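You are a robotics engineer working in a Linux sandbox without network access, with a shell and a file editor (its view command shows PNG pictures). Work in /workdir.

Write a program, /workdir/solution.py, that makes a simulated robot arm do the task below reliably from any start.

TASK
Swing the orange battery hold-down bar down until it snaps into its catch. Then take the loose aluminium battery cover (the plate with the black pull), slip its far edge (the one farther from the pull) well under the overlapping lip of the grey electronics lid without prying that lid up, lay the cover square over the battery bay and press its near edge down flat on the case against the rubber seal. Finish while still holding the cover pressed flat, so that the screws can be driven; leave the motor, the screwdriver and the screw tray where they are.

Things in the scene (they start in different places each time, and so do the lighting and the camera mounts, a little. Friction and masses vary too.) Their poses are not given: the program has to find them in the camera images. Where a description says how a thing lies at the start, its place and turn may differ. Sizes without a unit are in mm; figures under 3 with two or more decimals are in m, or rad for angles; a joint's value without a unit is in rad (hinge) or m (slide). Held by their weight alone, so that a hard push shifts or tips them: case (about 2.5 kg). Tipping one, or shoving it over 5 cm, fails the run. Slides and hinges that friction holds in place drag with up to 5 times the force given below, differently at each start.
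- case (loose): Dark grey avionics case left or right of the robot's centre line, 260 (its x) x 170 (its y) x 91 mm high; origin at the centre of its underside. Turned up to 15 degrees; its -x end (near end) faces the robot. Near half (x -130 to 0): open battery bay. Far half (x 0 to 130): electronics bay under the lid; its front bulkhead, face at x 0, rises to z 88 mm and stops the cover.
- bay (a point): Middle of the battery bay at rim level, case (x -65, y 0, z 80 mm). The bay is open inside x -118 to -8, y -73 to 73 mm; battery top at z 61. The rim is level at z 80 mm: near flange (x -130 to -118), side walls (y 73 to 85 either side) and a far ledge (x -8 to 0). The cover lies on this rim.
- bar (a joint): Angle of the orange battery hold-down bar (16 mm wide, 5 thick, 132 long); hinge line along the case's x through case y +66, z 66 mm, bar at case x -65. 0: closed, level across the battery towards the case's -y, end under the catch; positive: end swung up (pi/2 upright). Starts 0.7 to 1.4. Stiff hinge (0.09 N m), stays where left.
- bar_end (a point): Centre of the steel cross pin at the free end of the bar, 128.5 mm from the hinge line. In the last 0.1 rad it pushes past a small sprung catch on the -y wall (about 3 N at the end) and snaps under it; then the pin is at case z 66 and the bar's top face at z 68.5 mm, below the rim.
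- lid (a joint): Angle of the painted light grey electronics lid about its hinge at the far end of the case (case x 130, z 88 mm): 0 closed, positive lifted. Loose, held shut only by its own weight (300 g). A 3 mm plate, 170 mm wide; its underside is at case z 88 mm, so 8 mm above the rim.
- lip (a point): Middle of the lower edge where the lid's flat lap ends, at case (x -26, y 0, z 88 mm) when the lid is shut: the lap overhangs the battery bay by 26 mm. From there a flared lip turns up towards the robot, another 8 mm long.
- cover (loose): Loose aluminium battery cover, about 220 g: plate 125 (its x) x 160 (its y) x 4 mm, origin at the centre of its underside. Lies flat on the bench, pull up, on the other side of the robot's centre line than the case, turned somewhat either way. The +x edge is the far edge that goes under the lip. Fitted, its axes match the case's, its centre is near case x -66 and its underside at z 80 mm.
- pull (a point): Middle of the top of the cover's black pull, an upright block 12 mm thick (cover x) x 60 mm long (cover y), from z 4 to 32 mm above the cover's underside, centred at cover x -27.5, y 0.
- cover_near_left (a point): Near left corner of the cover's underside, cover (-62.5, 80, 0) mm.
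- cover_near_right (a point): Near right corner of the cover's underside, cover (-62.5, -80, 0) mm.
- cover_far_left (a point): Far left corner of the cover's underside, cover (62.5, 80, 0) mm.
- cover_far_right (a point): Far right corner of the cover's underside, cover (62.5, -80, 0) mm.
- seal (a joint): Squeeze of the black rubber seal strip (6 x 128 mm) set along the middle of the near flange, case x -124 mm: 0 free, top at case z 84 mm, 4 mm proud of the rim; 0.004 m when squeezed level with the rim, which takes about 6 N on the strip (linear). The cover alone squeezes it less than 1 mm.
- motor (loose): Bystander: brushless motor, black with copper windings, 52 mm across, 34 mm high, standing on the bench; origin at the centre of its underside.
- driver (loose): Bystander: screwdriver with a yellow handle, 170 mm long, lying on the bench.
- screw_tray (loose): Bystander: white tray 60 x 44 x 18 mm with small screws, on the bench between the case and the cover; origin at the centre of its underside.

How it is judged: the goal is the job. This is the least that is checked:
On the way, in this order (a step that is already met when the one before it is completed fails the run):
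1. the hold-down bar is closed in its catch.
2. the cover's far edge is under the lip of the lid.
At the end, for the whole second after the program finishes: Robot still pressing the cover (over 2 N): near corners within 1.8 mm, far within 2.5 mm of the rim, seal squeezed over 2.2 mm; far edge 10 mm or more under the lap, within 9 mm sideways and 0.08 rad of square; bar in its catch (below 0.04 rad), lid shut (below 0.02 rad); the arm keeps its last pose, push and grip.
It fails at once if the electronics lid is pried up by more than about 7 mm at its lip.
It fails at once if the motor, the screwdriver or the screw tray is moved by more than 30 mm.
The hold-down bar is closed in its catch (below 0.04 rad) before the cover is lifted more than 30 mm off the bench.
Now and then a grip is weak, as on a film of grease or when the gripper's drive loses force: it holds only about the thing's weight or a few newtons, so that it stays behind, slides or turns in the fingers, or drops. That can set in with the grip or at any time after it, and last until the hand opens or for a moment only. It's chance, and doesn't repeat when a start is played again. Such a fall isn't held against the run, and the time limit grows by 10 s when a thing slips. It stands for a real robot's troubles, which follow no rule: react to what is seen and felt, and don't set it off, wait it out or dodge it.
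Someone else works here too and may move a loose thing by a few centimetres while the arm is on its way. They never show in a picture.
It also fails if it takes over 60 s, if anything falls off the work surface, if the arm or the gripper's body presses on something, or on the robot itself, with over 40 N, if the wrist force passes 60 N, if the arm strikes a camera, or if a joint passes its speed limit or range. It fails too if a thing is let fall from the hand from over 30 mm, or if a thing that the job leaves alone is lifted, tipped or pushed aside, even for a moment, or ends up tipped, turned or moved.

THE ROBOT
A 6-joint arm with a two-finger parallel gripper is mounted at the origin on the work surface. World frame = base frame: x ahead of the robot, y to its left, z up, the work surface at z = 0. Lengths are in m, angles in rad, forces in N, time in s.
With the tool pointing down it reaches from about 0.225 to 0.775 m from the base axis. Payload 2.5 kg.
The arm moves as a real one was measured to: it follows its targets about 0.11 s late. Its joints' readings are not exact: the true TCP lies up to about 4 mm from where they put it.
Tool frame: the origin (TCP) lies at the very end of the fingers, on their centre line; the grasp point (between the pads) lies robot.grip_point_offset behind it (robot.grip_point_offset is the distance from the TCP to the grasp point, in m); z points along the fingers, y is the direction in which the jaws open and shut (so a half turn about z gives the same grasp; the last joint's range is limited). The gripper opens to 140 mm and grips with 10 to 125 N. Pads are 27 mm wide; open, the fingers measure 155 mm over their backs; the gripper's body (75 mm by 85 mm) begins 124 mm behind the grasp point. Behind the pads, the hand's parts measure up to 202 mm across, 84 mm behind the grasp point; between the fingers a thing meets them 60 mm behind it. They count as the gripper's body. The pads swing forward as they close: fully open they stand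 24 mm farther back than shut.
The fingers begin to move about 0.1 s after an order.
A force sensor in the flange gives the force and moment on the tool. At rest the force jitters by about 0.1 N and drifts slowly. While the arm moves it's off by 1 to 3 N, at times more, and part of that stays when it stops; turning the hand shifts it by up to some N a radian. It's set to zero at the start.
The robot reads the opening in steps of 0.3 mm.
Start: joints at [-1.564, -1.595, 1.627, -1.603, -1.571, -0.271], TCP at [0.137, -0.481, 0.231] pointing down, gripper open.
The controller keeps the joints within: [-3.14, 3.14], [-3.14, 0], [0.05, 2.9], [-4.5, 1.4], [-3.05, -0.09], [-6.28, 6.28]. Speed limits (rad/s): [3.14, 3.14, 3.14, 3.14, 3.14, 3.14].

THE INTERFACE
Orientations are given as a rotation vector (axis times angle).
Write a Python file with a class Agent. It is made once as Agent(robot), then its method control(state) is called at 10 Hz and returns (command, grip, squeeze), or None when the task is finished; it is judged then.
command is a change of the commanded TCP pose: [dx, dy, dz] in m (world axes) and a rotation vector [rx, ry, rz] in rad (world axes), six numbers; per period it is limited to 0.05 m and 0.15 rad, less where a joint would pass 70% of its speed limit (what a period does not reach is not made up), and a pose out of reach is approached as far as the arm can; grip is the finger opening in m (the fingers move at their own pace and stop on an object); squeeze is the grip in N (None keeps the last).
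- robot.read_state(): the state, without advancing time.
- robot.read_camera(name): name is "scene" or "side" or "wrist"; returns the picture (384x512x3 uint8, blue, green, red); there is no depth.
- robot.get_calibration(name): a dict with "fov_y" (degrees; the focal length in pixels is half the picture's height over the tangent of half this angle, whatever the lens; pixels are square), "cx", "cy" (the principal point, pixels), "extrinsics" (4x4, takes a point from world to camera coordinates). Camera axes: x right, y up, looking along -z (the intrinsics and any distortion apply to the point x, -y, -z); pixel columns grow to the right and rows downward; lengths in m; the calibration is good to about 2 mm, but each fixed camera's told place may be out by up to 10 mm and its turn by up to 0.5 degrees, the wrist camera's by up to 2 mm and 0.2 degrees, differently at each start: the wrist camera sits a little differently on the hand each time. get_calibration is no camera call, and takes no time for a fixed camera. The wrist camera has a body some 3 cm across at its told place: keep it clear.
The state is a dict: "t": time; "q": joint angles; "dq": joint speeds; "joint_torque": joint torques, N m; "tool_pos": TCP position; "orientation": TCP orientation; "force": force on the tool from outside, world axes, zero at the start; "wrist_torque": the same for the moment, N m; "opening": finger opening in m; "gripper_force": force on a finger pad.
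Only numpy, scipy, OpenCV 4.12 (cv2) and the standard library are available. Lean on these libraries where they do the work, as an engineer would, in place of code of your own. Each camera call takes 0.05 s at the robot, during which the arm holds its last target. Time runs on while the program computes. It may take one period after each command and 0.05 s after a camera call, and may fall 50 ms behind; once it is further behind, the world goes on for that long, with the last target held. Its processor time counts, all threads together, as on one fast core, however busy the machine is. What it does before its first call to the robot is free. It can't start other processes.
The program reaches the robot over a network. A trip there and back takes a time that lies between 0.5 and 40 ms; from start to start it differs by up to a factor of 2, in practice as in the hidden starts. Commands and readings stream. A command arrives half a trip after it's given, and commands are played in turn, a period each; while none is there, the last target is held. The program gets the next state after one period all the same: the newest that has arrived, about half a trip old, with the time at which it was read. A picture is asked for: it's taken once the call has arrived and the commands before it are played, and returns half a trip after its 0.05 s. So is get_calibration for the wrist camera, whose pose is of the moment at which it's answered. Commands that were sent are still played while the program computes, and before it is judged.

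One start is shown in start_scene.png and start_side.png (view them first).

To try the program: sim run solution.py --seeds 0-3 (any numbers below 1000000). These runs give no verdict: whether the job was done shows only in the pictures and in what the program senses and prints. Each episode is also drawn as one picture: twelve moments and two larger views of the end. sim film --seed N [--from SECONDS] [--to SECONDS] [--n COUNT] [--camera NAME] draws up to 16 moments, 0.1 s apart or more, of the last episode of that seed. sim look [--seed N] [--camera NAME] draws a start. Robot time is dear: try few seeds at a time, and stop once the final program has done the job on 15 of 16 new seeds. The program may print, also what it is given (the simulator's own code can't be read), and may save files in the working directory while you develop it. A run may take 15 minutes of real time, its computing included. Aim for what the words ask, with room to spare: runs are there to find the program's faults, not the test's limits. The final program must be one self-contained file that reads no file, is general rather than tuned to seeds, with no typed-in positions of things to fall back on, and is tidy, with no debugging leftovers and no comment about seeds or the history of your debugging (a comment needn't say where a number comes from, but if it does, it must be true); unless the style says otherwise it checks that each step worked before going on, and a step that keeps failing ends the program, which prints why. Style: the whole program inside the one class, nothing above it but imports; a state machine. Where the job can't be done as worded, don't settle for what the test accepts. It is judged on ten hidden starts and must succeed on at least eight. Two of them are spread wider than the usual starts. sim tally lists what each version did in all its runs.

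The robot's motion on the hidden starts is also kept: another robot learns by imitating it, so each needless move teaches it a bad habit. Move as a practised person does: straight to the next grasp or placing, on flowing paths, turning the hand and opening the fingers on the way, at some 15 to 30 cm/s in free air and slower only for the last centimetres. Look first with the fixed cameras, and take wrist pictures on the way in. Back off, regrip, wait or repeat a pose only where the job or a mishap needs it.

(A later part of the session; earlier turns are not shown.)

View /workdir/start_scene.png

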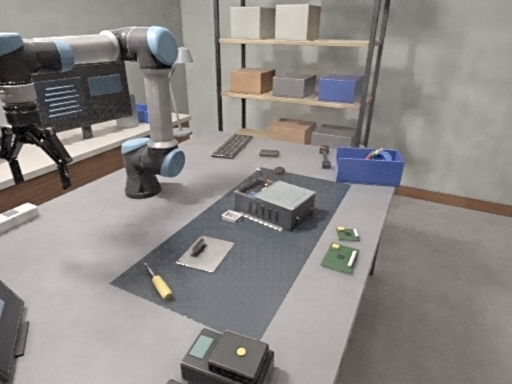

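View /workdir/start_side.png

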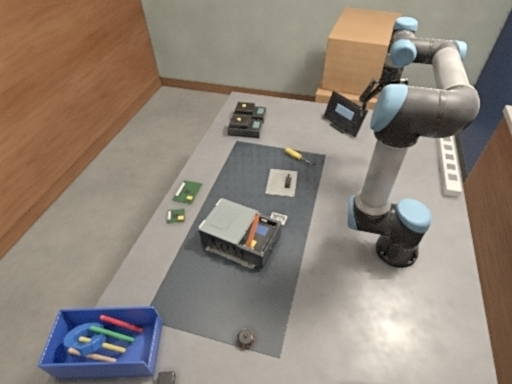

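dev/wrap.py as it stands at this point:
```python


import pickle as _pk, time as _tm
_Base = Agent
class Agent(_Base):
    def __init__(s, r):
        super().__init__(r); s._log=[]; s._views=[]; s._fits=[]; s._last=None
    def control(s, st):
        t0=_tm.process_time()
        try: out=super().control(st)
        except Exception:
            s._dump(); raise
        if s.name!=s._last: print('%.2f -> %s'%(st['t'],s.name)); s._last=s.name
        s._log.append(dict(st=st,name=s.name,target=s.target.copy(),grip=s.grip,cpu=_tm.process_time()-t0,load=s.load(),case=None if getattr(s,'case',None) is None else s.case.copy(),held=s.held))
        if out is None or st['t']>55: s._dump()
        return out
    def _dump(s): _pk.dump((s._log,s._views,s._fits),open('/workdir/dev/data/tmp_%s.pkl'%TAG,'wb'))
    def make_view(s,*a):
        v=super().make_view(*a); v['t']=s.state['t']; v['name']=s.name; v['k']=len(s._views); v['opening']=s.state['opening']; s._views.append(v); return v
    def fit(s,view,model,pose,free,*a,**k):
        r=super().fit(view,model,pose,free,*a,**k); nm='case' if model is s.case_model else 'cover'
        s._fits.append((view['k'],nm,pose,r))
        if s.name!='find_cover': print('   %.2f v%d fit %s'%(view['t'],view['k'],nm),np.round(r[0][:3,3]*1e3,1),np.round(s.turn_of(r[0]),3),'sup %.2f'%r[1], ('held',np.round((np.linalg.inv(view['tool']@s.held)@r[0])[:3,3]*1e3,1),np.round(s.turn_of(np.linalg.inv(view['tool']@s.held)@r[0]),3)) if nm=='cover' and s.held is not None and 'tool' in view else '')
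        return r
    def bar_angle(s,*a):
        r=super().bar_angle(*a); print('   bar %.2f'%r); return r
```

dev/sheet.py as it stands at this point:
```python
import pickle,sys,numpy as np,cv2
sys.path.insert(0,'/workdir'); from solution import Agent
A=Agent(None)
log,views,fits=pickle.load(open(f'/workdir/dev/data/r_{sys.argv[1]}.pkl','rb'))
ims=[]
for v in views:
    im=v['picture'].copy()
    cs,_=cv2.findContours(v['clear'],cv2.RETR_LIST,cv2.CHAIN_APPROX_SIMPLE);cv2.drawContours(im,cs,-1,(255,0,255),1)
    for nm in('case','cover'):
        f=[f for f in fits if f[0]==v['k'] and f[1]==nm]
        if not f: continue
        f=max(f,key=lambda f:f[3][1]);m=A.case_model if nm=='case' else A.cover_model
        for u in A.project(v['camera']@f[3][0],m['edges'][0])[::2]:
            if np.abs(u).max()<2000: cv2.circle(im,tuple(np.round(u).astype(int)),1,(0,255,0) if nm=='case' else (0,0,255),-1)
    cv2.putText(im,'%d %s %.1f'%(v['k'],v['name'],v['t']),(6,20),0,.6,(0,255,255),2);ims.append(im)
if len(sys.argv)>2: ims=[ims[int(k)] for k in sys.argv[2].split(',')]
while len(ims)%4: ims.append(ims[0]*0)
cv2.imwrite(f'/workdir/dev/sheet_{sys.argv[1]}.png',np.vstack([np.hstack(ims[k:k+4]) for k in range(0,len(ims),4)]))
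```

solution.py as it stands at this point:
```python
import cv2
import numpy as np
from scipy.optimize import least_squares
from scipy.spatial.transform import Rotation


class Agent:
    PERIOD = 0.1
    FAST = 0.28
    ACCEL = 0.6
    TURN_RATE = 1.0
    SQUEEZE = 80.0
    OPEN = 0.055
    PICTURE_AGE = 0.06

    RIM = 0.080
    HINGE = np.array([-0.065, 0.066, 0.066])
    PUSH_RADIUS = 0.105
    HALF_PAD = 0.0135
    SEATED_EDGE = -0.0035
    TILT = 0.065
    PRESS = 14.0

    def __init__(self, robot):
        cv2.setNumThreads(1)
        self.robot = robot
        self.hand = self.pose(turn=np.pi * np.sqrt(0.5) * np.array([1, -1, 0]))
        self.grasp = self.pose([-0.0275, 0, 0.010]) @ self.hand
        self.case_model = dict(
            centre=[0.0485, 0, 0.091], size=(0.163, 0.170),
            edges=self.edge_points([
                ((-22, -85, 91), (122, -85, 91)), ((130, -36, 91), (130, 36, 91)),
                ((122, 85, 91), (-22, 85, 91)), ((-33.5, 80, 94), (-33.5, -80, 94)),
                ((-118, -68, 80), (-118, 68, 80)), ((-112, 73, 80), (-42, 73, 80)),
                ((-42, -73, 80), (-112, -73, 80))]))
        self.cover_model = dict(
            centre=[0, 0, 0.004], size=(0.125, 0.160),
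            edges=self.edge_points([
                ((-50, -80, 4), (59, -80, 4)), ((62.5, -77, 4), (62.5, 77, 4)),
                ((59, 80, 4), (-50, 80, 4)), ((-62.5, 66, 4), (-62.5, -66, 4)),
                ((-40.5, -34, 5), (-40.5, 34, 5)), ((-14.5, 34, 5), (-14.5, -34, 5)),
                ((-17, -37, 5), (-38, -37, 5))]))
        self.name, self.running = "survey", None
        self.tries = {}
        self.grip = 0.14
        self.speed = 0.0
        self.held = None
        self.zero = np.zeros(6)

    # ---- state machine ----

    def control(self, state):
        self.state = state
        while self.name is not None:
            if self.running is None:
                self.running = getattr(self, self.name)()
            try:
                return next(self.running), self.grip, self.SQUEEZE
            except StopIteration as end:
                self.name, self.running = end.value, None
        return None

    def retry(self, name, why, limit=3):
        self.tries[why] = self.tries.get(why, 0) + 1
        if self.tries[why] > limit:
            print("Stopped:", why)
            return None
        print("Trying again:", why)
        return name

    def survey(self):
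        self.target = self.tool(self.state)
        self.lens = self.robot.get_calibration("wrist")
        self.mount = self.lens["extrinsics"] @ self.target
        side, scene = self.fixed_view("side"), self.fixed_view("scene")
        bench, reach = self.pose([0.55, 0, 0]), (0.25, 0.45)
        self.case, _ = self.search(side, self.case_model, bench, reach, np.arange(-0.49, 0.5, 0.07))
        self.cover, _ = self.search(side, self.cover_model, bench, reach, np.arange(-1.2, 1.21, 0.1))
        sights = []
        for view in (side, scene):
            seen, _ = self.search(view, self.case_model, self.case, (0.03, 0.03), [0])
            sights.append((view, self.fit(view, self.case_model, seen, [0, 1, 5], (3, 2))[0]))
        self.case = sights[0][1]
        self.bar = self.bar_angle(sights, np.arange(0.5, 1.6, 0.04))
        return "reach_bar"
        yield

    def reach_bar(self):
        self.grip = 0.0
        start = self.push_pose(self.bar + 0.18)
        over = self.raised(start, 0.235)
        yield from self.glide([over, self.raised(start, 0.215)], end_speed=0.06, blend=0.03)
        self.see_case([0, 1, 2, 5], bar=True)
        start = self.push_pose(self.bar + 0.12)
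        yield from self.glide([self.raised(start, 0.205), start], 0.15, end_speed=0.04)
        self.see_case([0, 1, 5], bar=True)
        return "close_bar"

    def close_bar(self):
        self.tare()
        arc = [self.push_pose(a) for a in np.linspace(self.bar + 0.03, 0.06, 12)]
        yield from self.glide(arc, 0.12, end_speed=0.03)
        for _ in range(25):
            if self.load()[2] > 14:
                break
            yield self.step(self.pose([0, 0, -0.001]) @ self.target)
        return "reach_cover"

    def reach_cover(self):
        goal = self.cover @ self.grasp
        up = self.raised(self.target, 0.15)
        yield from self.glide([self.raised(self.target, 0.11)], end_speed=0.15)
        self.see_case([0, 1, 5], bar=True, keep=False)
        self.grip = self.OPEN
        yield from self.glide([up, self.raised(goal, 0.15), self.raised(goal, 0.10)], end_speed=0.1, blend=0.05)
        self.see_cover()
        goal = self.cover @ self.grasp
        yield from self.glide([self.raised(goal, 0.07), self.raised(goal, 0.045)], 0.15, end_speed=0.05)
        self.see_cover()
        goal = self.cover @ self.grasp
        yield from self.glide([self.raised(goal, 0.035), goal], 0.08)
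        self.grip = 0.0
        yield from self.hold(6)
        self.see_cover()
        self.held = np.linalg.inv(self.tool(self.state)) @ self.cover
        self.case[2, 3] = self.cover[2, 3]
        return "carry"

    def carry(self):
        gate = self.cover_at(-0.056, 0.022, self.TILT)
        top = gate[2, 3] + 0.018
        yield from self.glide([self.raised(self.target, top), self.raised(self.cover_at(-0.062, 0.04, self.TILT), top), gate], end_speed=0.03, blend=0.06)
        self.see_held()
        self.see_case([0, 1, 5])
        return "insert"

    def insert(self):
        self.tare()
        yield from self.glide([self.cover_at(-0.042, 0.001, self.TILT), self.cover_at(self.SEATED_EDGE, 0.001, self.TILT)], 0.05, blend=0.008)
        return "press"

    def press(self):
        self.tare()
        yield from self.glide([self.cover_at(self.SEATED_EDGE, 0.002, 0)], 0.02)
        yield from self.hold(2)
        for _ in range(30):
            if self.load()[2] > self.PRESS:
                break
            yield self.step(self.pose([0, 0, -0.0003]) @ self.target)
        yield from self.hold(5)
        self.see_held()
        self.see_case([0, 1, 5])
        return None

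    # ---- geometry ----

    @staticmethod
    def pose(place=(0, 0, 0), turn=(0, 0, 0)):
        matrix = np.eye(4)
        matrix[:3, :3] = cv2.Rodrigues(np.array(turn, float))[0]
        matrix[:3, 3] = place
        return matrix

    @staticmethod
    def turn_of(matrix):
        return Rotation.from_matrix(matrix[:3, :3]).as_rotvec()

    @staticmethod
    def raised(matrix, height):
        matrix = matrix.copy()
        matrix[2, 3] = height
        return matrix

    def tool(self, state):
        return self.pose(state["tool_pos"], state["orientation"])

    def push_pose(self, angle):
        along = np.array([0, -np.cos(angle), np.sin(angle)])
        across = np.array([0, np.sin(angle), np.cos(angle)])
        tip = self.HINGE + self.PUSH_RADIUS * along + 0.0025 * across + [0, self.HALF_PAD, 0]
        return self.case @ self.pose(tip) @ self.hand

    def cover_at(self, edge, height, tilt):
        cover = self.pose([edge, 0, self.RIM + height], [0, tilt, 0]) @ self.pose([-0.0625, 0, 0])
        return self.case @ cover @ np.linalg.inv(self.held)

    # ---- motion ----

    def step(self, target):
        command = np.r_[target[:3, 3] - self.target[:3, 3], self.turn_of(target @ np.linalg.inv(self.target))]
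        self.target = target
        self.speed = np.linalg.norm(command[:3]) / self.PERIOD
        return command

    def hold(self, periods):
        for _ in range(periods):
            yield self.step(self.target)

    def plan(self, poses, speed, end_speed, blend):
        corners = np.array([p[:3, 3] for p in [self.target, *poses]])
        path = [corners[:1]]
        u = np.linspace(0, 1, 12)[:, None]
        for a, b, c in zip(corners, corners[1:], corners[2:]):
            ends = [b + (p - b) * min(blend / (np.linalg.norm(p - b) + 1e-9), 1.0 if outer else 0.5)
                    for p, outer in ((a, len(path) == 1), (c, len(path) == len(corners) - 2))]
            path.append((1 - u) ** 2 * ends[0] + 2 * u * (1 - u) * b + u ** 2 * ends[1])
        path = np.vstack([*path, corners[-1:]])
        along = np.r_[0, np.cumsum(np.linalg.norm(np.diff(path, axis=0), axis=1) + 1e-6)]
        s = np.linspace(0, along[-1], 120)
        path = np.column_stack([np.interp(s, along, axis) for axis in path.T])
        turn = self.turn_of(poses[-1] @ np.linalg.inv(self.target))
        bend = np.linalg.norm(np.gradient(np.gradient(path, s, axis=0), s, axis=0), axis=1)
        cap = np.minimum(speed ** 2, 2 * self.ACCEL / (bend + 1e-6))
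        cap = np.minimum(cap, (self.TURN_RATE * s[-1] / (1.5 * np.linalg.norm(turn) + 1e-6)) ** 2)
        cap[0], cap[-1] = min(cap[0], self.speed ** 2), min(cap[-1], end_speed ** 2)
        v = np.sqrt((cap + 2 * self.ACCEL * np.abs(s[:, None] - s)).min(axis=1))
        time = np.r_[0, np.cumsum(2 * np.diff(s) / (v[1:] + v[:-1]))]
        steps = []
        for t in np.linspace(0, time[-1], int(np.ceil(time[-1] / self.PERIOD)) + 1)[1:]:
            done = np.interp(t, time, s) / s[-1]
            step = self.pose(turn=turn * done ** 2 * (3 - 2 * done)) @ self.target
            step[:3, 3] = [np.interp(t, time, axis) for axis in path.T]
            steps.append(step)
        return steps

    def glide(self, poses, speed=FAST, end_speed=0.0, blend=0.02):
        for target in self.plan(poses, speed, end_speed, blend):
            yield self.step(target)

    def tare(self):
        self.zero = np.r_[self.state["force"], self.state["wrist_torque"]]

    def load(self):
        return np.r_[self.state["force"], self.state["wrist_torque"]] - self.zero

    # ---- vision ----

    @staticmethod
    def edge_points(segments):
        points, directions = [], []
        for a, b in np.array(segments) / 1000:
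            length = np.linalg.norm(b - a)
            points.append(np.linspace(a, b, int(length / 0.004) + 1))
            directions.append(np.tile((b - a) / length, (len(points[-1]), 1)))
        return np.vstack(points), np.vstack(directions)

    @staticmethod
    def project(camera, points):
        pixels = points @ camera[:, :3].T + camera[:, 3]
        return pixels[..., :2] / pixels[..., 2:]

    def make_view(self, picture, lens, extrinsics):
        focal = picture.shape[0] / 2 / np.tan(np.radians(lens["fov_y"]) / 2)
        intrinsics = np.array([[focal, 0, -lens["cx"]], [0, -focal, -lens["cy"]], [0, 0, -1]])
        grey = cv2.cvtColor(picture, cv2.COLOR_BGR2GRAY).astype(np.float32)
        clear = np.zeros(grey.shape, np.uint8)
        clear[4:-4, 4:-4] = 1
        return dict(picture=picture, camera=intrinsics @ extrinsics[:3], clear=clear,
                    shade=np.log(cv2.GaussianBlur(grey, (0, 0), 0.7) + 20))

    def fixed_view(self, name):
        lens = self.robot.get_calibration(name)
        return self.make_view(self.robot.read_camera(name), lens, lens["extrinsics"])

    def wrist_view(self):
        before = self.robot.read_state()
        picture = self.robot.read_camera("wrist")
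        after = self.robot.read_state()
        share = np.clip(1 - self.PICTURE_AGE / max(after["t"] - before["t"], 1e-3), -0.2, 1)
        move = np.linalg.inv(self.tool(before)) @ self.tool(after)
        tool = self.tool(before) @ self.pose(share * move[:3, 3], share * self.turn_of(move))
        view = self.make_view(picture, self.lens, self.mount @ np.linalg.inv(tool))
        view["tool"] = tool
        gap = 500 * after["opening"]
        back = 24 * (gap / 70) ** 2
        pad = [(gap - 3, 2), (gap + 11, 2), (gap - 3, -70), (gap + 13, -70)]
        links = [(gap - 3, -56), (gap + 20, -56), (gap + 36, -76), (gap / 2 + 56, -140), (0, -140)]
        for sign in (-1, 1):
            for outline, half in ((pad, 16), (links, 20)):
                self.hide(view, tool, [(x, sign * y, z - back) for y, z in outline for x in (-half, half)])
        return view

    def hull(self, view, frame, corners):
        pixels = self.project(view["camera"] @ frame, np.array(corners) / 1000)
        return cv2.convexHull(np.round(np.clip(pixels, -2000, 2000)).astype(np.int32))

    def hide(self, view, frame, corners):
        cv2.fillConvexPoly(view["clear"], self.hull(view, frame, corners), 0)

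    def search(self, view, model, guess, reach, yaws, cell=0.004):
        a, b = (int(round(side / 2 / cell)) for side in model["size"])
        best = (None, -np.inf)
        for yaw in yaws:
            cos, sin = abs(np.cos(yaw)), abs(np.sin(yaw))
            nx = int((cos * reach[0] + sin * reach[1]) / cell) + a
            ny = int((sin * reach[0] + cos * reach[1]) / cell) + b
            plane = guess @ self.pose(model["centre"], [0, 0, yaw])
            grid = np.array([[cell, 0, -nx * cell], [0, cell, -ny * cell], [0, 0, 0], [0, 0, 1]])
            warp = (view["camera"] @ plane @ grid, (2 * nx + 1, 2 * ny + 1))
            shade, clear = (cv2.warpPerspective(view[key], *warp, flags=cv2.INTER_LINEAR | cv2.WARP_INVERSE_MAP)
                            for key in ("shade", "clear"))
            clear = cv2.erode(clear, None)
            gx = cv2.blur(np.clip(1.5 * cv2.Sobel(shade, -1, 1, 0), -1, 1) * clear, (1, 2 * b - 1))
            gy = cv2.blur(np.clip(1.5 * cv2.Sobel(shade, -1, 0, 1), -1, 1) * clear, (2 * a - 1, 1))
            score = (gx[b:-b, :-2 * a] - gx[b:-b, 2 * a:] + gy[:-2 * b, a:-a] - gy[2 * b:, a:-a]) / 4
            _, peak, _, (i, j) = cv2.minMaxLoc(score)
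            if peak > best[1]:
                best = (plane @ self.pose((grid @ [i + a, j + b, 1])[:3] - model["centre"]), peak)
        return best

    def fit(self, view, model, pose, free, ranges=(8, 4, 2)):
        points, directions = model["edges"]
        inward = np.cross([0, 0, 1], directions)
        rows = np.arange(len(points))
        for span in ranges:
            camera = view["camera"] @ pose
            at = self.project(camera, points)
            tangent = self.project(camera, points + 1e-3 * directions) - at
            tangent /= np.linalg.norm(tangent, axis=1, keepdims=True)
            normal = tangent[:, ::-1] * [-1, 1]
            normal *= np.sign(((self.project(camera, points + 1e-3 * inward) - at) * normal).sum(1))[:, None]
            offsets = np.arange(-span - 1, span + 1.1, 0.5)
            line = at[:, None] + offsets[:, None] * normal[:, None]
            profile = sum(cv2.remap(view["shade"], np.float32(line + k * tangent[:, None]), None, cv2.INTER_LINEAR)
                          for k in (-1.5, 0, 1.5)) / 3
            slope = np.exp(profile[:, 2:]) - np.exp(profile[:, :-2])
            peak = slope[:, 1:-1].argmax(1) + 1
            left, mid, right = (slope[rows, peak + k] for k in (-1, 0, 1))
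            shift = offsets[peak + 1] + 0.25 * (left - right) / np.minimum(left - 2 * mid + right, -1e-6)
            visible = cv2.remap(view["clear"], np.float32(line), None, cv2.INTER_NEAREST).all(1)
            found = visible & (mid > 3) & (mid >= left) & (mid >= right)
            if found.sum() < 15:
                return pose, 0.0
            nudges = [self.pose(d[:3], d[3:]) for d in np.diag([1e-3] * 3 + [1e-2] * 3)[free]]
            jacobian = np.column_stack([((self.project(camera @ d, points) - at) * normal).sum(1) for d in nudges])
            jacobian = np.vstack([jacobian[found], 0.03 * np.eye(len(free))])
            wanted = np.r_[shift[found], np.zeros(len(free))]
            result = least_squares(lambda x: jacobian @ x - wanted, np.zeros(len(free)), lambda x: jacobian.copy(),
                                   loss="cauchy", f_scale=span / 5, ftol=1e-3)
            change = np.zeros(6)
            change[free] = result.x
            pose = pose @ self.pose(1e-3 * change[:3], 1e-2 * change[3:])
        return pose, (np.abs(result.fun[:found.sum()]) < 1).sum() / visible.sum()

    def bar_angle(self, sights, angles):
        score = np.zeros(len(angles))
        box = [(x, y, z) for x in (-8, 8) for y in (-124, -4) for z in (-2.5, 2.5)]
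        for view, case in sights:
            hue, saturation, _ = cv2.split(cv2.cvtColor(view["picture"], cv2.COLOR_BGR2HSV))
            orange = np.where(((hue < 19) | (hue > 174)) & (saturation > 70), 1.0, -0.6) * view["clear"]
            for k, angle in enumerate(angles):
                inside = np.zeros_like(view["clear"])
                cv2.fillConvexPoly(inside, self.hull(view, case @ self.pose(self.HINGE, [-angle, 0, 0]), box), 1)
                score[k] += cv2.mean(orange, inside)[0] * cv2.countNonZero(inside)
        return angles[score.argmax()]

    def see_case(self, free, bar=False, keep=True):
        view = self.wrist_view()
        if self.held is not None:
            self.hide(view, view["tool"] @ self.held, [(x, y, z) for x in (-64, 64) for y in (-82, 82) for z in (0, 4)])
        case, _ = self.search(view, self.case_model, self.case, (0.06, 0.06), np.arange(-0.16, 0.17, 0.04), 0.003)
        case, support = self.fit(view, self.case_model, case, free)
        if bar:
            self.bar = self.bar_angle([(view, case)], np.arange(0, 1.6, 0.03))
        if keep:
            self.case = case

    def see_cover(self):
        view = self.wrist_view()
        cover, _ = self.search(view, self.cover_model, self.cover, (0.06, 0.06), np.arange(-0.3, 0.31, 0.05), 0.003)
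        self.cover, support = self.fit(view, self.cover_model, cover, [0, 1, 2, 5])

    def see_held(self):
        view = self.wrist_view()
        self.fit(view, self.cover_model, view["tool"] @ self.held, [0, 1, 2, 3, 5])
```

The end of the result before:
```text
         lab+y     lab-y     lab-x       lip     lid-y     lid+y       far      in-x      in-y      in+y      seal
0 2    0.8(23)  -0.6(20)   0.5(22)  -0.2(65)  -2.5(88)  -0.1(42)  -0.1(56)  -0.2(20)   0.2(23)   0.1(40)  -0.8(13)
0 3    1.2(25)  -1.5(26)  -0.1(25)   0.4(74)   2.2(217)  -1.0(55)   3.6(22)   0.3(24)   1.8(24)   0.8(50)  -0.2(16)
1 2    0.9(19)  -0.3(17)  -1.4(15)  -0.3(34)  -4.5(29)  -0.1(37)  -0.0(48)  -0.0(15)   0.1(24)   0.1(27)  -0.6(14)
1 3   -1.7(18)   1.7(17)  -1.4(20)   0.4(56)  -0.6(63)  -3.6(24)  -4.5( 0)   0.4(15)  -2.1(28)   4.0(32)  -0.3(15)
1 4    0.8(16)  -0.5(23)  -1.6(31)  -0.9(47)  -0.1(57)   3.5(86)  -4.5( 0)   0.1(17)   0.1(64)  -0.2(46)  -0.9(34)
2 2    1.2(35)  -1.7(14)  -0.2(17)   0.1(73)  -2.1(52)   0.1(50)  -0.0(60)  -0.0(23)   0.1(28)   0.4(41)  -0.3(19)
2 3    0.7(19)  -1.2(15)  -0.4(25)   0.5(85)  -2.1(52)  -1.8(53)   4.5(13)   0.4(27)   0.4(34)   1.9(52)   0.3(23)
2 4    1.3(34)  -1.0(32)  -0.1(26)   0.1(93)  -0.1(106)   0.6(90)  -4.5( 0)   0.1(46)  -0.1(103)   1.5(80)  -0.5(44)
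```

```bash
cd /workdir; cat > solution.py <<'E'
import cv2
import numpy as np
from scipy.optimize import least_squares
from scipy.spatial.transform import Rotation


class Agent:
    """Latches the battery bar, then slips the cover under the lid's lip and presses it flat.

    A state machine: each state is a generator that yields one command per period and returns
    the name of the next state, or None to end. The usual order is

        survey, reach_bar, close_bar, reach_cover, descend, grasp, lift, carry, align, insert, press

    and the states recoil, find_cover, set_down and back_out deal with mishaps.
    Poses are 4x4 matrices. Lengths are in m, except the outlines of parts, which are in mm.
    """

    PERIOD = 0.1
    FAST = 0.28             # m/s in free air
    ACCEL = 0.6             # m/s^2
    TURN_RATE = 1.0         # rad/s
    BUMP = 25.0             # N that count as a collision
    PICTURE_AGE = 0.06      # s between a picture and the state that arrives with it
    SEEN = 0.5              # share of a part's visible edges that must be found in a picture

    HINGE = np.array([-0.065, 0.066, 0.066])    # the bar's hinge, case frame
    PUSH_RADIUS = 0.105     # where the shut fingertips bear on the bar
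    HALF_PAD = 0.0135

    OPEN = 0.05             # finger opening around the pull
    SQUEEZE = 80.0
    TIP_HEIGHT = 0.010      # fingertips above the cover's underside

    RIM = 0.080
    ENTRY_EDGE = -0.042     # case x of the cover's far edge just short of the lip
    SEATED_EDGE = -0.0035   # the same with the cover fitted
    TILT = 0.065            # clears the seal at the near edge and the lap at the far edge
    PRESS = 14.0            # N

    def __init__(self, robot):
        cv2.setNumThreads(1)
        self.robot = robot
        # Tool down, jaws along the part's x, camera on the part's -y side.
        self.hand = self.pose(turn=np.pi * np.sqrt(0.5) * np.array([1, -1, 0]))
        # Edges run along x or y and have their brighter side on the left, seen from above.
        self.case_model = self.make_model([
            ((-22, -85, 91), (122, -85, 91)), ((130, -36, 91), (130, 36, 91)),          # lid
            ((122, 85, 91), (-22, 85, 91)), ((-33.5, 80, 94), (-33.5, -80, 94)),
            ((-118, -68, 80), (-118, 68, 80)), ((-112, 73, 80), (-38, 73, 80)),         # bay
            ((-38, -73, 80), (-112, -73, 80)),
            ((-88, -49, 61), (-38, -49, 61)), ((-38, -9, 61), (-88, -9, 61))])          # battery label
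        self.cover_model = self.make_model([
            ((-50, -80, 4), (59, -80, 4)), ((62.5, -77, 4), (62.5, 77, 4)),             # plate
            ((59, 80, 4), (-50, 80, 4)), ((-62.5, 66, 4), (-62.5, -66, 4)),
            ((-40.5, -34, 5), (-40.5, 34, 5)), ((-14.5, 34, 5), (-14.5, -34, 5)),       # foot of the pull
            ((-17, -37, 5), (-38, -37, 5))])
        self.name, self.running = "survey", None
        self.failures = {}
        self.target = None      # commanded tool pose
        self.speed = 0.0        # commanded speed
        self.grip = 0.14
        self.zero = np.zeros(3)
        self.case = self.cover = None
        self.bar = None         # the bar's angle
        self.latched = False
        self.rest = None        # the cover's pose on the bench, where it was first gripped
        self.held = None        # the cover's pose in the tool frame, while it is held

    # ---------------------------------------------------------------- state machine

    def control(self, state):
        self.state = state
        self.supervise()
        while self.name is not None:
            if self.running is None:
                self.running = getattr(self, self.name)()
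            try:
                return next(self.running), self.grip, self.SQUEEZE
            except StopIteration as end:
                self.enter(end.value)
        return None

    def enter(self, name):
        self.name, self.running = name, None

    def retry(self, name, why):
        """The state that repairs a failed step, or None once the step keeps failing."""
        self.failures[why] = self.failures.get(why, 0) + 1
        if self.failures[why] > 3:
            print(f"Stopped: {why}.")
            return None
        print(f"Trying again: {why}.")
        return name

    def supervise(self):
        """Transitions that can interrupt a state."""
        in_free_air = self.name in ("reach_bar", "reach_cover", "descend", "lift", "carry", "align", "find_cover")
        if self.held is not None and self.state["opening"] < 0.004:
            self.cover, self.held = self.tool(self.state) @ self.held, None
            self.enter(self.retry("find_cover", "the cover slipped out of the fingers"))
        elif in_free_air and np.linalg.norm(self.state["force"]) > self.BUMP:
            self.enter(self.retry("recoil", "the hand ran into something"))

    # ---------------------------------------------------------------- the job

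    def survey(self):
        """Find the case, the bar and the cover with the fixed cameras."""
        if self.target is None:
            self.target = self.tool(self.state)
            self.lens = self.robot.get_calibration("wrist")
            self.mount = self.lens["extrinsics"] @ self.target
        views = [self.fixed_view(name) for name in ("side", "scene")]
        self.case = self.scan_bench(views, self.case_model, np.arange(-0.49, 0.5, 0.07))
        self.cover = self.scan_bench(views, self.cover_model, np.arange(-1.3, 1.31, 0.1))
        if self.case is None or self.cover is None:
            yield from self.hold(2)
            return self.retry("survey", "the fixed cameras do not show the case and the cover")
        sights = [(view, self.case_in_fixed_view(view)[0]) for view in views]
        self.bar = self.bar_angle(sights, np.arange(0.5, 1.6, 0.04))
        return "reach_bar"

    def reach_bar(self):
        """Bring the shut fingertips over the bar and down behind it."""
        self.grip = 0.0
        behind = self.push_pose(self.bar + 0.18)
        yield from self.glide([self.raised(behind, 0.245), self.raised(behind, 0.212)], end_speed=0.06, blend=0.03)
        view = self.wrist_view()
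        case, support = self.locate(view, self.case_model, self.case, [0, 1, 2, 5])
        if support < self.SEEN:
            return self.retry("survey", "the wrist camera does not find the case")
        self.case, self.bar = case, self.bar_angle([(view, case)], np.arange(0, 1.6, 0.03))
        behind = self.push_pose(self.bar + 0.12)
        yield from self.glide([self.raised(behind, 0.205), behind], 0.16, end_speed=0.05)
        case, support = self.fit(self.wrist_view(), self.case_model, self.case, [0, 1, 5], (6, 3, 2))
        if support < self.SEEN:
            return self.retry("recoil", "the case has moved")
        self.case = case
        return "close_bar"

    def close_bar(self):
        """Swing the bar down along its arc and push it home until it stops."""
        self.tare()
        arc = [self.push_pose(angle) for angle in np.linspace(self.bar + 0.03, 0.03, 12)]
        yield from self.glide(arc, 0.14, end_speed=0.02, stop=lambda: np.linalg.norm(self.load()) > 18)
        closed = self.push_pose(0)[2, 3]
        while self.load()[2] < 12 and self.target[2, 3] > closed - 0.007:
            yield self.nudge([0, 0, -0.0008])
        if abs(self.state["tool_pos"][2] - closed) > 0.0035:
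            return self.retry("recoil", "the bar did not stop in its catch")
        self.latched = True
        self.case_before = self.fixed_view("side")
        return "reach_cover"

    def reach_cover(self):
        """Cross over to the cover, opening the fingers once they are out of the bay."""
        over = self.raised(self.grasp_pose(0), 0.15)
        for target in self.plan([self.raised(self.target, 0.15), over, self.grasp_pose(0.09)], self.FAST, 0.1, 0.06):
            if target[2, 3] > 0.13:
                self.grip = self.OPEN
            yield self.step(target)
        return "descend"

    def descend(self):
        """Come down on the pull, steering by the wrist camera until the fingertips are just over it."""
        for _ in range(4):
            flat = self.cover[2, 2] == 1
            cover, support = self.locate(self.wrist_view(), self.cover_model, self.cover,
                                         [0, 1, 2, 5] if flat else [0, 1, 2, 3, 4, 5])
            if support < self.SEEN:
                break
            self.cover = cover
            offset = np.linalg.inv(self.grasp_pose(0)) @ self.target
            height = -offset[2, 3]
            if height < 0.045 and np.linalg.norm(offset[:2, 3]) < 0.008 and np.linalg.norm(self.turn_of(offset)) < 0.08:
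                return "grasp"
            yield from self.glide([self.grasp_pose(max(0.65 * height, 0.04)), self.grasp_pose(0.035)], 0.16, end_speed=0.06)
        return self.retry("find_cover", "the wrist camera does not find the cover")

    def grasp(self):
        """Grip the pull and measure how the cover sits in the hand."""
        self.tare()
        yield from self.glide([self.grasp_pose(0.024), self.grasp_pose(0)], 0.09, stop=lambda: self.load()[2] > 10)
        self.grip = 0.0
        for _ in range(6):
            yield from self.hold(1)
            if self.state["opening"] < 0.016 and self.state["gripper_force"] > self.SQUEEZE / 2:
                break
        view = self.wrist_view()
        flat = self.cover[2, 2] == 1
        cover, support = self.fit(view, self.cover_model, self.cover, [0, 1, 2, 5] if flat else [0, 1, 2, 3, 4, 5], (12, 5, 2))
        held = np.linalg.inv(view["tool"]) @ cover
        if support < self.SEEN or not self.grip_is_sound(held):
            yield from self.let_go()
            return self.retry("descend", "the grip on the pull is poor")
        self.cover, self.held = cover, held
        if self.rest is None:
            self.rest = cover
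        return "lift"

    def lift(self):
        """Raise the cover clear of its support and see that it has come along."""
        start = self.cover
        yield from self.glide([start @ self.pose([0, 0, 0.035]) @ np.linalg.inv(self.held)], end_speed=0.15)
        if not self.check_held(self.wrist_view()):
            self.place = start
            return self.retry("set_down", "the cover slides in the fingers")
        return "carry"

    def carry(self):
        """Take the cover over the case's wall to a place just short of the lip."""
        gate, over = self.cover_at(-0.056, 0.022, self.TILT), self.cover_at(-0.062, 0.042, self.TILT)
        route = [over, gate]
        if np.linalg.norm((gate - self.target)[:2, 3]) > 0.03:
            route.insert(0, self.raised(self.target, max(over[2, 3], self.target[2, 3] + 0.01)))
        if self.cover[2, 2] < 0.99:
            route[0][:3, :3] = over[:3, :3]
            yield from self.glide([route.pop(0)], end_speed=0.05)
        yield from self.glide(route, end_speed=0.04, blend=0.06)
        return "align"

    def align(self):
        """See the cover in the hand and the lid's corner in one picture."""
        view = self.wrist_view()
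        sound = self.check_held(view)
        self.hide(view, view["tool"] @ self.held, [(x, y, 4) for x in (-64, 64) for y in (-82, 82)])
        case, support = self.fit(view, self.case_model, self.case, [0, 1, 5], (6, 3, 2))
        if support >= self.SEEN:
            self.case = case
        elif self.follow_case():
            yield from self.glide([self.raised(self.target, self.target[2, 3] + 0.01)], end_speed=0.05)
            return self.retry("carry", "the case has moved")
        if not sound:
            self.place = self.cover_at(-0.048, 0, 0.05) @ self.held
            return self.retry("set_down", "the cover slides in the fingers")
        return "insert"

    def insert(self):
        """Slide the tilted cover's far edge along the rim and under the lip."""
        self.tare()
        route = [self.cover_at(edge, 0.001, self.TILT) for edge in (self.ENTRY_EDGE, self.SEATED_EDGE)]
        arrived = yield from self.glide(route, 0.055, end_speed=0.01, blend=0.008,
                                        stop=lambda: np.linalg.norm(self.load()) > 9)
        return "press" if arrived else self.retry("back_out", "the cover does not slide under the lip")

    def press(self):
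        """Lower the near edge onto the seal, build up the push and confirm that the cover is seated."""
        self.tare()
        seated = self.cover_at(self.SEATED_EDGE, 0.0006, 0)
        yield from self.glide([seated], 0.02, stop=lambda: self.load()[2] > self.PRESS)
        settled = 0
        for _ in range(50):
            excess = self.load() - [0, 0, self.PRESS]
            settled = settled + 1 if abs(excess[2]) < 3 else 0
            if settled == 3 or self.target[2, 3] < seated[2, 3] - 0.014:
                break
            yield self.nudge(np.clip(excess * [1e-5, 1e-5, 2.5e-5], -0.0005, 0.0005))
        if settled == 3 and self.cover_is_seated():
            print("Done: the bar is latched and the cover is held flat under the lip.")
            return None
        return self.retry("back_out", "the cover is not seated")

    # ---------------------------------------------------------------- mishaps

    def recoil(self):
        """Draw straight up from a contact and take the job up again."""
        here = self.tool(self.state)
        height = max(here[2, 3] + 0.03, 0.13 if self.latched else 0.23)
        yield from self.glide([self.raised(here, height)], 0.2)
        if self.held is not None:
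            return "carry"
        return "find_cover" if self.latched else "reach_bar"

    def find_cover(self):
        """Look down on the place where the cover was last known; it may lie aslant on something."""
        self.grip = 0.09
        yaw = np.arctan2(self.cover[1, 0], self.cover[0, 0])
        below = self.pose([*self.cover[:2, 3], 0], [0, 0, yaw])
        lookout = below @ self.pose([-0.0275, 0.02, np.clip(self.cover[2, 3] + 0.13, 0.15, 0.24)]) @ self.hand
        yield from self.glide([self.raised(self.target, max(lookout[2, 3], self.target[2, 3])), lookout], blend=0.05)
        yield from self.hold(2)
        cover, support = self.hunt(self.wrist_view(), below)
        if support < self.SEEN:
            cover = self.scan_bench([self.fixed_view(name) for name in ("side", "scene")],
                                    self.cover_model, np.arange(-np.pi, np.pi, 0.1))
            if cover is not None:
                self.cover = self.raised(cover, 0.1)
            return self.retry("find_cover", "the cover is not to be seen lying pull up")
        self.cover, self.grip = cover, self.OPEN
        gate = self.grasp_pose(0.08)
        yield from self.glide([self.grasp_pose(0.11), gate], end_speed=0.08, blend=0.03)
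        return "descend"

    def set_down(self):
        """Lay a badly held cover down to grip it afresh."""
        lying = self.place @ np.linalg.inv(self.held)
        self.tare()
        yield from self.glide([self.raised(lying, lying[2, 3] + 0.01), self.raised(lying, lying[2, 3] - 0.002)],
                              0.05, stop=lambda: self.load()[2] > 6)
        self.cover = self.place
        yield from self.let_go()
        return "descend"

    def back_out(self):
        """Draw the cover back from under the lip for another try."""
        back = self.case[:3, 0] * -0.045
        here = self.tool(self.state)
        out = self.pose(back + [0, 0, 0.003]) @ here
        yield from self.glide([self.pose([0, 0, 0.003]) @ here, out], 0.05, end_speed=0.03, blend=0.003)
        yield from self.glide([self.cover_at(-0.056, 0.022, self.TILT)], 0.08, end_speed=0.02)
        return "align"

    def let_go(self):
        self.held, self.grip = None, self.OPEN
        yield from self.hold(3)
        yield from self.glide([self.target @ self.pose([0, 0, -0.032])], 0.12)

    # ---------------------------------------------------------------- checks

    def grip_is_sound(self, held):
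        """Whether the fingers squeeze the pull, squarely and with enough of it between the pads."""
        tool = np.linalg.inv(held)
        return (0.005 < self.state["opening"] < 0.014 and self.state["gripper_force"] > self.SQUEEZE / 2
                and abs(tool[1, 3]) < 0.015 and tool[2, 3] < self.TIP_HEIGHT + 0.006
                and np.linalg.norm(self.turn_of(self.hand @ held)) < 0.1)

    def check_held(self, view):
        """Follow a slip of the cover in the hand; whether the grip is still good enough."""
        expected = view["tool"] @ self.held
        cover, support = self.fit(view, self.cover_model, expected, [0, 1, 2, 3, 5], (6, 3, 2))
        if support < 0.75:
            cover, support = self.fit(view, self.cover_model, expected, [0, 1, 2, 3, 4, 5], (25, 15, 8, 4, 2))
        if support < self.SEEN:
            return False
        slip = np.linalg.inv(expected) @ cover
        if np.linalg.norm(slip[:3, 3]) > 0.002 or np.linalg.norm(self.turn_of(slip)) > 0.03:
            self.held = self.held @ slip
        return self.grip_is_sound(self.held)

    def cover_is_seated(self):
        view = self.wrist_view()
        self.hide(view, self.case, [(x, y, 91) for x in (-38, 130) for y in (-95, 95)])
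        cover, support = self.fit(view, self.cover_model, view["tool"] @ self.held, [0, 1, 2, 5], (10, 4, 2))
        error = np.linalg.inv(self.cover_at(self.SEATED_EDGE, 0, 0) @ self.held) @ cover
        return support >= self.SEEN and np.abs(error[:3, 3]).max() < 0.004 and abs(self.turn_of(error)[2]) < 0.04

    def follow_case(self):
        """Whether the side camera shows that the case has been moved; if so, move the estimate with it."""
        view = self.fixed_view("side")
        (before, _), (now, support) = self.case_in_fixed_view(self.case_before), self.case_in_fixed_view(view)
        move = np.linalg.inv(before) @ now
        if support < 0.3 or (np.linalg.norm(move[:3, 3]) < 0.006 and abs(self.turn_of(move)[2]) < 0.05):
            return False
        self.case, self.case_before = self.case @ move, view
        return True

    # ---------------------------------------------------------------- geometry

    @staticmethod
    def pose(place=(0, 0, 0), turn=(0, 0, 0)):
        matrix = np.eye(4)
        matrix[:3, :3] = cv2.Rodrigues(np.array(turn, float))[0]
        matrix[:3, 3] = place
        return matrix

    @staticmethod
    def turn_of(matrix):
        return Rotation.from_matrix(matrix[:3, :3]).as_rotvec()

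    @staticmethod
    def raised(matrix, height):
        matrix = matrix.copy()
        matrix[2, 3] = height
        return matrix

    def tool(self, state):
        return self.pose(state["tool_pos"], state["orientation"])

    def push_pose(self, angle):
        """Tool pose with the fingertips' leading edge on the bar's top face."""
        along = np.array([0, -np.cos(angle), np.sin(angle)])
        across = np.array([0, np.sin(angle), np.cos(angle)])
        tip = self.HINGE + self.PUSH_RADIUS * along + 0.0025 * across + [0, self.HALF_PAD, 0]
        return self.case @ self.pose(tip) @ self.hand

    def grasp_pose(self, height):
        """Tool pose at a height above the grip on the pull."""
        return self.cover @ self.pose([-0.0275, 0, self.TIP_HEIGHT + height]) @ self.hand

    def cover_at(self, edge, height, tilt):
        """Tool pose that holds the cover's far edge at a case x and a height above the rim.

        Heights count from where the cover lay on the bench, which cancels the arm's and the camera's offsets.
        """
        cover = self.pose([edge, 0, self.RIM + height], [0, tilt, 0]) @ self.pose([-0.0625, 0, 0])
        return self.raised(self.case, self.rest[2, 3]) @ cover @ np.linalg.inv(self.held)

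    # ---------------------------------------------------------------- motion

    def step(self, target):
        command = np.r_[(target - self.target)[:3, 3], self.turn_of(target @ np.linalg.inv(self.target))]
        self.target = target
        self.speed = np.linalg.norm(command[:3]) / self.PERIOD
        return command

    def nudge(self, shift):
        return self.step(self.pose(shift) @ self.target)

    def hold(self, periods):
        for _ in range(periods):
            yield self.step(self.target)

    def plan(self, poses, speed, end_speed, blend):
        """One target per period along the poses, with rounded corners, turning on the way to the last one."""
        corners = np.array([pose[:3, 3] for pose in [self.target, *poses]])
        legs = np.diff(corners, axis=0)
        reach = np.full(len(legs), 0.5)
        reach[[0, -1]] = 1.0
        cuts = legs * np.minimum(blend / (np.linalg.norm(legs, axis=1) + 1e-9), reach)[:, None]
        u = np.linspace(0, 1, 12)[:, None]
        bends = [corner - (1 - u) ** 2 * before + u ** 2 * after
                 for corner, before, after in zip(corners[1:], cuts, cuts[1:])]
        path = np.vstack([corners[0], *bends, corners[-1]])
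        along = np.r_[0, np.cumsum(np.linalg.norm(np.diff(path, axis=0), axis=1) + 1e-6)]
        s = np.linspace(0, along[-1], 120)
        path = np.column_stack([np.interp(s, along, axis) for axis in path.T])

        turn = self.turn_of(poses[-1] @ np.linalg.inv(self.target))
        speed = min(speed, self.TURN_RATE * s[-1] / (1.5 * np.linalg.norm(turn) + 1e-9))
        curvature = np.linalg.norm(np.gradient(np.gradient(path, s, axis=0), s, axis=0), axis=1)
        limit = np.minimum(speed ** 2, 2 * self.ACCEL / (curvature + 1e-6))
        limit[[0, -1]] = np.minimum(limit[[0, -1]], [self.speed ** 2, end_speed ** 2])
        pace = np.sqrt((limit + 2 * self.ACCEL * np.abs(s[:, None] - s)).min(axis=1))
        time = np.r_[0, np.cumsum(2 * np.diff(s) / (pace[1:] + pace[:-1]))]

        targets = []
        for t in np.linspace(0, time[-1], int(np.ceil(time[-1] / self.PERIOD)) + 1)[1:]:
            done = np.interp(t, time, s) / s[-1]
            targets.append(self.pose(turn=turn * done ** 2 * (3 - 2 * done)) @ self.target)
            targets[-1][:3, 3] = [np.interp(t, time, axis) for axis in path.T]
        return targets

    def glide(self, poses, speed=FAST, end_speed=0.0, blend=0.02, stop=None):
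        """Move along the poses; returns False if `stop` ended the move early, at the place the arm had reached."""
        for target in self.plan(poses, speed, end_speed, blend):
            if stop and stop():
                yield self.step(self.tool(self.state))
                self.speed = 0.0
                return False
            yield self.step(target)
        return True

    def tare(self):
        self.zero = self.state["force"]

    def load(self):
        return self.state["force"] - self.zero

    # ---------------------------------------------------------------- vision

    @staticmethod
    def make_model(edges):
        edges = np.array(edges) / 1000
        runs = [np.linspace(a, b, int(np.linalg.norm(b - a) / 0.004) + 1) for a, b in edges]
        directions = [np.tile(np.sign(run[-1] - run[0]), (len(run), 1)) for run in runs]
        return dict(edges=edges, points=np.vstack(runs), directions=np.vstack(directions))

    @staticmethod
    def project(camera, points):
        pixels = points @ camera[:, :3].T + camera[:, 3]
        return pixels[..., :2] / pixels[..., 2:]

    def make_view(self, picture, lens, extrinsics):
        """A picture with its projection matrix and its brightness, which is NaN wherever it must not be used."""
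        focal = picture.shape[0] / 2 / np.tan(np.radians(lens["fov_y"]) / 2)
        intrinsics = np.array([[focal, 0, -lens["cx"]], [0, -focal, -lens["cy"]], [0, 0, -1]])
        grey = cv2.GaussianBlur(np.float32(cv2.cvtColor(picture, cv2.COLOR_BGR2GRAY)), (0, 0), 0.7)
        grey[[0, -1]] = grey[:, [0, -1]] = np.nan
        return dict(picture=picture, camera=intrinsics @ extrinsics[:3], grey=grey)

    def fixed_view(self, name):
        lens = self.robot.get_calibration(name)
        return self.make_view(self.robot.read_camera(name), lens, lens["extrinsics"])

    def wrist_view(self):
        """A wrist picture, placed where the hand was when it was taken, with the fingers masked out."""
        before = self.robot.read_state()
        picture = self.robot.read_camera("wrist")
        after = self.robot.read_state()
        share = np.clip(1 - self.PICTURE_AGE / max(after["t"] - before["t"], 1e-3), -0.2, 1)
        move = np.linalg.inv(self.tool(before)) @ self.tool(after)
        tool = self.tool(before) @ self.pose(share * move[:3, 3], share * self.turn_of(move))
        view = self.make_view(picture, self.lens, self.mount @ np.linalg.inv(tool))
        view["tool"] = tool
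        gap = 500 * after["opening"]
        back = 24 * (gap / 70) ** 2
        pad = [(gap - 3, 2), (gap + 11, 2), (gap - 3, -70), (gap + 13, -70)]
        links = [(gap - 3, -58), (gap + 19, -58), (gap + 32, -77), (gap / 2 + 52, -140), (gap / 2, -140)]
        for side in (-1, 1):
            for outline, half in ((pad, 16), (links, 18)):
                self.hide(view, tool, [(x, side * y, z - back) for y, z in outline for x in (-half, half)])
        return view

    def outline(self, view, frame, corners):
        pixels = self.project(view["camera"] @ frame, np.array(corners) / 1000)
        return cv2.convexHull(np.int32(np.round(np.clip(pixels, -2000, 2000))))

    def hide(self, view, frame, corners):
        cv2.fillConvexPoly(view["grey"], self.outline(view, frame, corners), np.nan)

    def search(self, view, model, guess, reach, yaws, cell):
        """Slide and turn a model in the plane of `guess`; the best pose and the share of its edges that match."""
        shade = np.log(view["grey"] + 20)
        total = np.abs(model["edges"][:, 1] - model["edges"][:, 0]).sum() / cell
        best = (guess, 0.0)
        for yaw in yaws:
            frame = guess @ self.pose(turn=[0, 0, yaw])
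            half = np.int32(np.abs(self.pose(turn=[0, 0, yaw])[:2, :2]) @ reach / cell)
            score = 0
            for a, b in model["edges"]:
                run = (b - a)[:2]
                along = np.int32(np.abs(run) / 2 / cell)
                pad = np.maximum(along, 1)
                grid = np.array([[cell, 0, 0], [0, cell, 0], [0, 0, 0], [0, 0, 1]])
                grid[:3, 2] = (a + b) / 2 - np.r_[half + pad, 0] * cell
                patch = cv2.warpPerspective(shade, view["camera"] @ frame @ grid, tuple(2 * (half + pad) + 1),
                                            flags=cv2.INTER_LINEAR | cv2.WARP_INVERSE_MAP, borderMode=cv2.BORDER_REPLICATE)
                slope = cv2.Sobel(patch, -1, int(run[1] != 0), int(run[0] != 0), scale=1.5 * np.sign(run[0] - run[1]))
                slope = cv2.boxFilter(np.clip(cv2.patchNaNs(slope), -1, 1), -1, tuple(2 * along + 1), normalize=False)
                score = score + slope[pad[1]:-pad[1], pad[0]:-pad[0]]
            _, peak, _, at = cv2.minMaxLoc(score)
            if peak / total > best[1]:
                best = (frame @ self.pose(np.r_[at - half, 0] * cell), peak / total)
        return best

    def fit(self, view, model, pose, free, spans):
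        """Refine the `free` ones of a pose's six axes on the edges found within each of `spans` pixels in turn.

        Returns the pose and the share of the visible edge points that agree with it, in the worse direction.
        """
        points, directions = model["points"], model["directions"]
        bright = np.cross([0, 0, 1], directions)
        units = np.diag([1e-3] * 3 + [1e-2] * 3)[free]
        rows = np.arange(len(points))
        for span in spans:
            camera = view["camera"] @ pose
            at = self.project(camera, points)
            tangent = self.project(camera, points + 1e-3 * directions) - at
            tangent /= np.linalg.norm(tangent, axis=1, keepdims=True)
            normal = tangent[:, ::-1] * [-1, 1]
            normal *= np.sign(((self.project(camera, points + 1e-3 * bright) - at) * normal).sum(1))[:, None]
            offsets = np.arange(-span - 1, span + 1.1, 0.5)
            lines = at[:, None] + offsets[:, None] * normal[:, None]
            profile = np.mean([cv2.remap(view["grey"], np.float32(lines + k * tangent[:, None]), None, cv2.INTER_LINEAR,
                                         borderMode=cv2.BORDER_REPLICATE) for k in (-1.5, 0, 1.5)], axis=0)
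            visible = np.isfinite(profile).all(1)
            slope = np.nan_to_num(profile[:, 2:] - profile[:, :-2])
            peak = slope[:, 1:-1].argmax(1) + 1
            left, mid, right = (slope[rows, peak + k] for k in (-1, 0, 1))
            shift = offsets[peak + 1] + 0.25 * (left - right) / np.minimum(left - 2 * mid + right, -1e-6)
            found = visible & (mid > 3) & (mid >= left) & (mid >= right)
            if found.sum() < 15:
                return pose, 0.0
            jacobian = np.column_stack([((self.project(camera @ self.pose(u[:3], u[3:]), points) - at) * normal).sum(1)
                                        for u in units])
            matrix = np.vstack([jacobian[found], 0.03 * np.eye(len(free))])
            wanted = np.r_[shift[found], np.zeros(len(free))]
            solution = least_squares(lambda x: matrix @ x - wanted, np.zeros(len(free)), lambda x: matrix.copy(),
                                     loss="cauchy", f_scale=span / 5, ftol=1e-3).x
            pose = pose @ self.pose(*np.split(solution @ units, 2))
        agree = found & (np.abs(jacobian @ solution - shift) < 1)
        return pose, min(agree[way].sum() / max(visible[way].sum(), 6) for way in directions.T[:2] != 0)

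    def locate(self, view, model, guess, free):
        """Find a part in a wrist picture, a few centimetres from where it was thought to be at most."""
        pose, _ = self.search(view, model, guess, (0.06, 0.06), np.arange(-0.3, 0.31, 0.05), 0.003)
        return self.fit(view, model, pose, free, (8, 4, 2))

    def scan_bench(self, views, model, yaws):
        """Find a part anywhere in front of the robot, in the first view that shows it well."""
        for view in views:
            pose, score = self.search(view, model, self.pose([0.53, 0, 0]), (0.25, 0.45), yaws, 0.004)
            if score > 0.4:
                return self.fit(view, model, pose, [0, 1, 5], (2, 2))[0]
        return None

    def case_in_fixed_view(self, view):
        pose, _ = self.search(view, self.case_model, self.case, (0.06, 0.06), np.arange(-0.21, 0.22, 0.07), 0.004)
        return self.fit(view, self.case_model, pose, [0, 1, 5], (2, 2))

    def hunt(self, view, below):
        """Find a fallen cover near a place: flat on the bench, or else on the case, or propped up by something."""
        flat = self.raised(below, 0 if self.rest is None else self.rest[2, 3])
        yaws = np.arange(-0.9, 0.91, 0.1)
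        cover, _ = self.search(view, self.cover_model, flat, (0.12, 0.12), yaws, 0.004)
        best = self.fit(view, self.cover_model, cover, [0, 1, 5], (8, 4, 2))
        if best[1] > 0.9:
            return best
        stances = [(0.012, 0, 0), (0.086, 0, 0)]
        for sign in (-1, 1):
            stances += [(0.015, 0.2 * sign, 0), (0.015, 0, 0.25 * sign), (0.04, 0.55 * sign, 0),
                        (0.06, 0.85 * sign, 0), (0.085, 0.2 * sign, 0)]
        for height, roll, pitch in stances:
            guess = flat @ self.pose([0, 0, height], [roll, pitch, 0])
            cover, _ = self.search(view, self.cover_model, guess, (0.12, 0.12), yaws, 0.005)
            found = self.fit(view, self.cover_model, cover, [0, 1, 2, 3, 4, 5], (12, 8, 4, 2))
            best = max(best, found, key=lambda candidate: candidate[1])
        return best

    def bar_angle(self, sights, angles):
        """The angle at which the bar best covers the orange in the given (view, case pose) pairs."""
        score = np.zeros(len(angles))
        box = [(x, y, z) for x in (-8, 8) for y in (-124, -4) for z in (-2.5, 2.5)]
        for view, case in sights:
            hue, saturation, _ = cv2.split(cv2.cvtColor(view["picture"], cv2.COLOR_BGR2HSV))
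            orange = np.where(((hue < 19) | (hue > 174)) & (saturation > 70), 1.0, -0.6) * np.isfinite(view["grey"])
            for k, angle in enumerate(angles):
                inside = np.zeros_like(hue)
                cv2.fillConvexPoly(inside, self.outline(view, case @ self.pose(self.HINGE, [-angle, 0, 0]), box), 1)
                score[k] += cv2.mean(orange, inside)[0] * cv2.countNonZero(inside)
        return angles[score.argmax()]
E
sed -i "s/v\['clear'\]/np.isfinite(v['grey']).astype('u1')/; s/m\['edges'\]\[0\]/m['points']/" dev/sheet.py
sed -i "s/load=s.load()/load=np.r_[s.load(),st['wrist_torque']]/" dev/wrap.py
cat > dev/offline.py <<'E'
import pickle,sys,glob,time,numpy as np
sys.path.insert(0,'/workdir');from solution import Agent
np.set_printoptions(precision=3,suppress=True)
A=Agent(None)
for i in range(12):
    d=pickle.load(open(f'/workdir/dev/data/start_{i}.pkl','rb'))
    vs=[A.make_view(d[n],d[n+'_cal'],d[n+'_cal']['extrinsics']) for n in('side','scene')]
    o=[];t=time.time()
    for m,y in((A.case_model,np.arange(-.49,.5,.07)),(A.cover_model,np.arange(-1.3,1.31,.1))):
        for v in vs:
            p,s=A.search(v,m,A.pose([.53,0,0]),(.25,.45),y,.004);p,u=A.fit(v,m,p,[0,1,5],(2,2));o.append(np.r_[p[:2,3],A.turn_of(p)[2],s,u])
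            if m is A.case_model and v is vs[0]: A.case=p
    print(i,*o,'bar %.2f'%A.bar_angle([(v,A.case_in_fixed_view(v)[0]) for v in vs],np.arange(.5,1.6,.04)),'%.2f'%(time.time()-t))
E
python3 dev/offline.py
```

```text
0 [ 0.537  0.217 -0.245  0.843  0.6  ] [ 0.533  0.237 -0.304  0.609  0.326] [ 0.578 -0.177  0.484  0.997  0.984] [ 0.577 -0.171  0.481  0.7    0.523] bar 1.30 0.76
1 [ 0.528 -0.269  0.256  0.746  0.642] [ 0.539 -0.273  0.22   0.718  0.505] [ 0.588  0.12  -0.134  0.998  0.927] [ 0.592  0.116 -0.126  0.875  0.908] bar 0.86 0.66
2 [ 0.569  0.194 -0.208  0.69   0.579] [ 0.555  0.2   -0.241  0.888  0.754] [ 0.524 -0.237 -0.306  0.996  0.968] [ 0.509 -0.244 -0.309  0.831  0.734] bar 0.98 0.66
3 [ 0.552 -0.142  0.065  0.742  0.645] [ 0.553 -0.144  0.034  0.831  0.653] [ 0.601  0.123 -0.234  0.998  0.839] [ 0.601  0.116 -0.246  0.601  0.548] bar 0.94 0.67
4 [ 0.623  0.131 -0.21   0.789  0.474] [ 0.613  0.138 -0.26   0.772  0.442] [ 0.538 -0.193 -0.234  0.998  0.968] [ 0.529 -0.193 -0.253  0.811  0.725] bar 1.02 0.67
5 [ 0.501 -0.239 -0.087  0.671  0.6  ] [ 0.497 -0.25  -0.127  0.769  0.421] [ 0.609  0.15  -0.693  0.973  0.862] [ 0.607  0.136 -0.706  0.764  0.761] bar 0.94 0.71
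6 [ 0.593  0.196 -0.052  0.892  0.6  ] [ 0.586  0.204 -0.088  0.777  0.663] [ 0.597 -0.203  0.084  0.996  0.984] [ 0.593 -0.2    0.094  0.998  0.908] bar 0.74 0.66
7 [ 0.515 -0.193 -0.117  0.68   0.674] [ 0.503 -0.188 -0.172  0.751  0.421] [0.494 0.156 0.424 0.998 0.935] [0.488 0.163 0.414 0.883 0.991] bar 0.82 0.63
8 [0.525 0.201 0.16  0.899 0.653] [0.548 0.19  0.11  0.651 0.758] [ 0.558 -0.308 -0.428  0.995  0.853] [ 0.577 -0.303 -0.422  0.844  0.752] bar 0.62 0.73
9 [ 0.608 -0.07   0.158  0.728  0.695] [ 0.604 -0.084  0.123  0.689  0.565] [0.529 0.169 0.506 0.998 0.935] [0.517 0.168 0.507 0.663 0.468] bar 0.58 0.80
10 [ 0.603  0.228 -0.175  0.756  0.547] [ 0.612  0.231 -0.217  0.658  0.463] [ 0.514 -0.286 -0.043  0.985  0.935] [ 0.518 -0.291 -0.039  0.889  0.514] bar 1.22 0.96
11 [ 0.479  0.287 -0.229  0.798  0.589] [ 0.462  0.276 -0.316  0.558  0.514] [ 0.495 -0.176 -0.604  0.96   0.862] [ 0.476 -0.183 -0.607  0.813  0.743] bar 1.14 0.76
```

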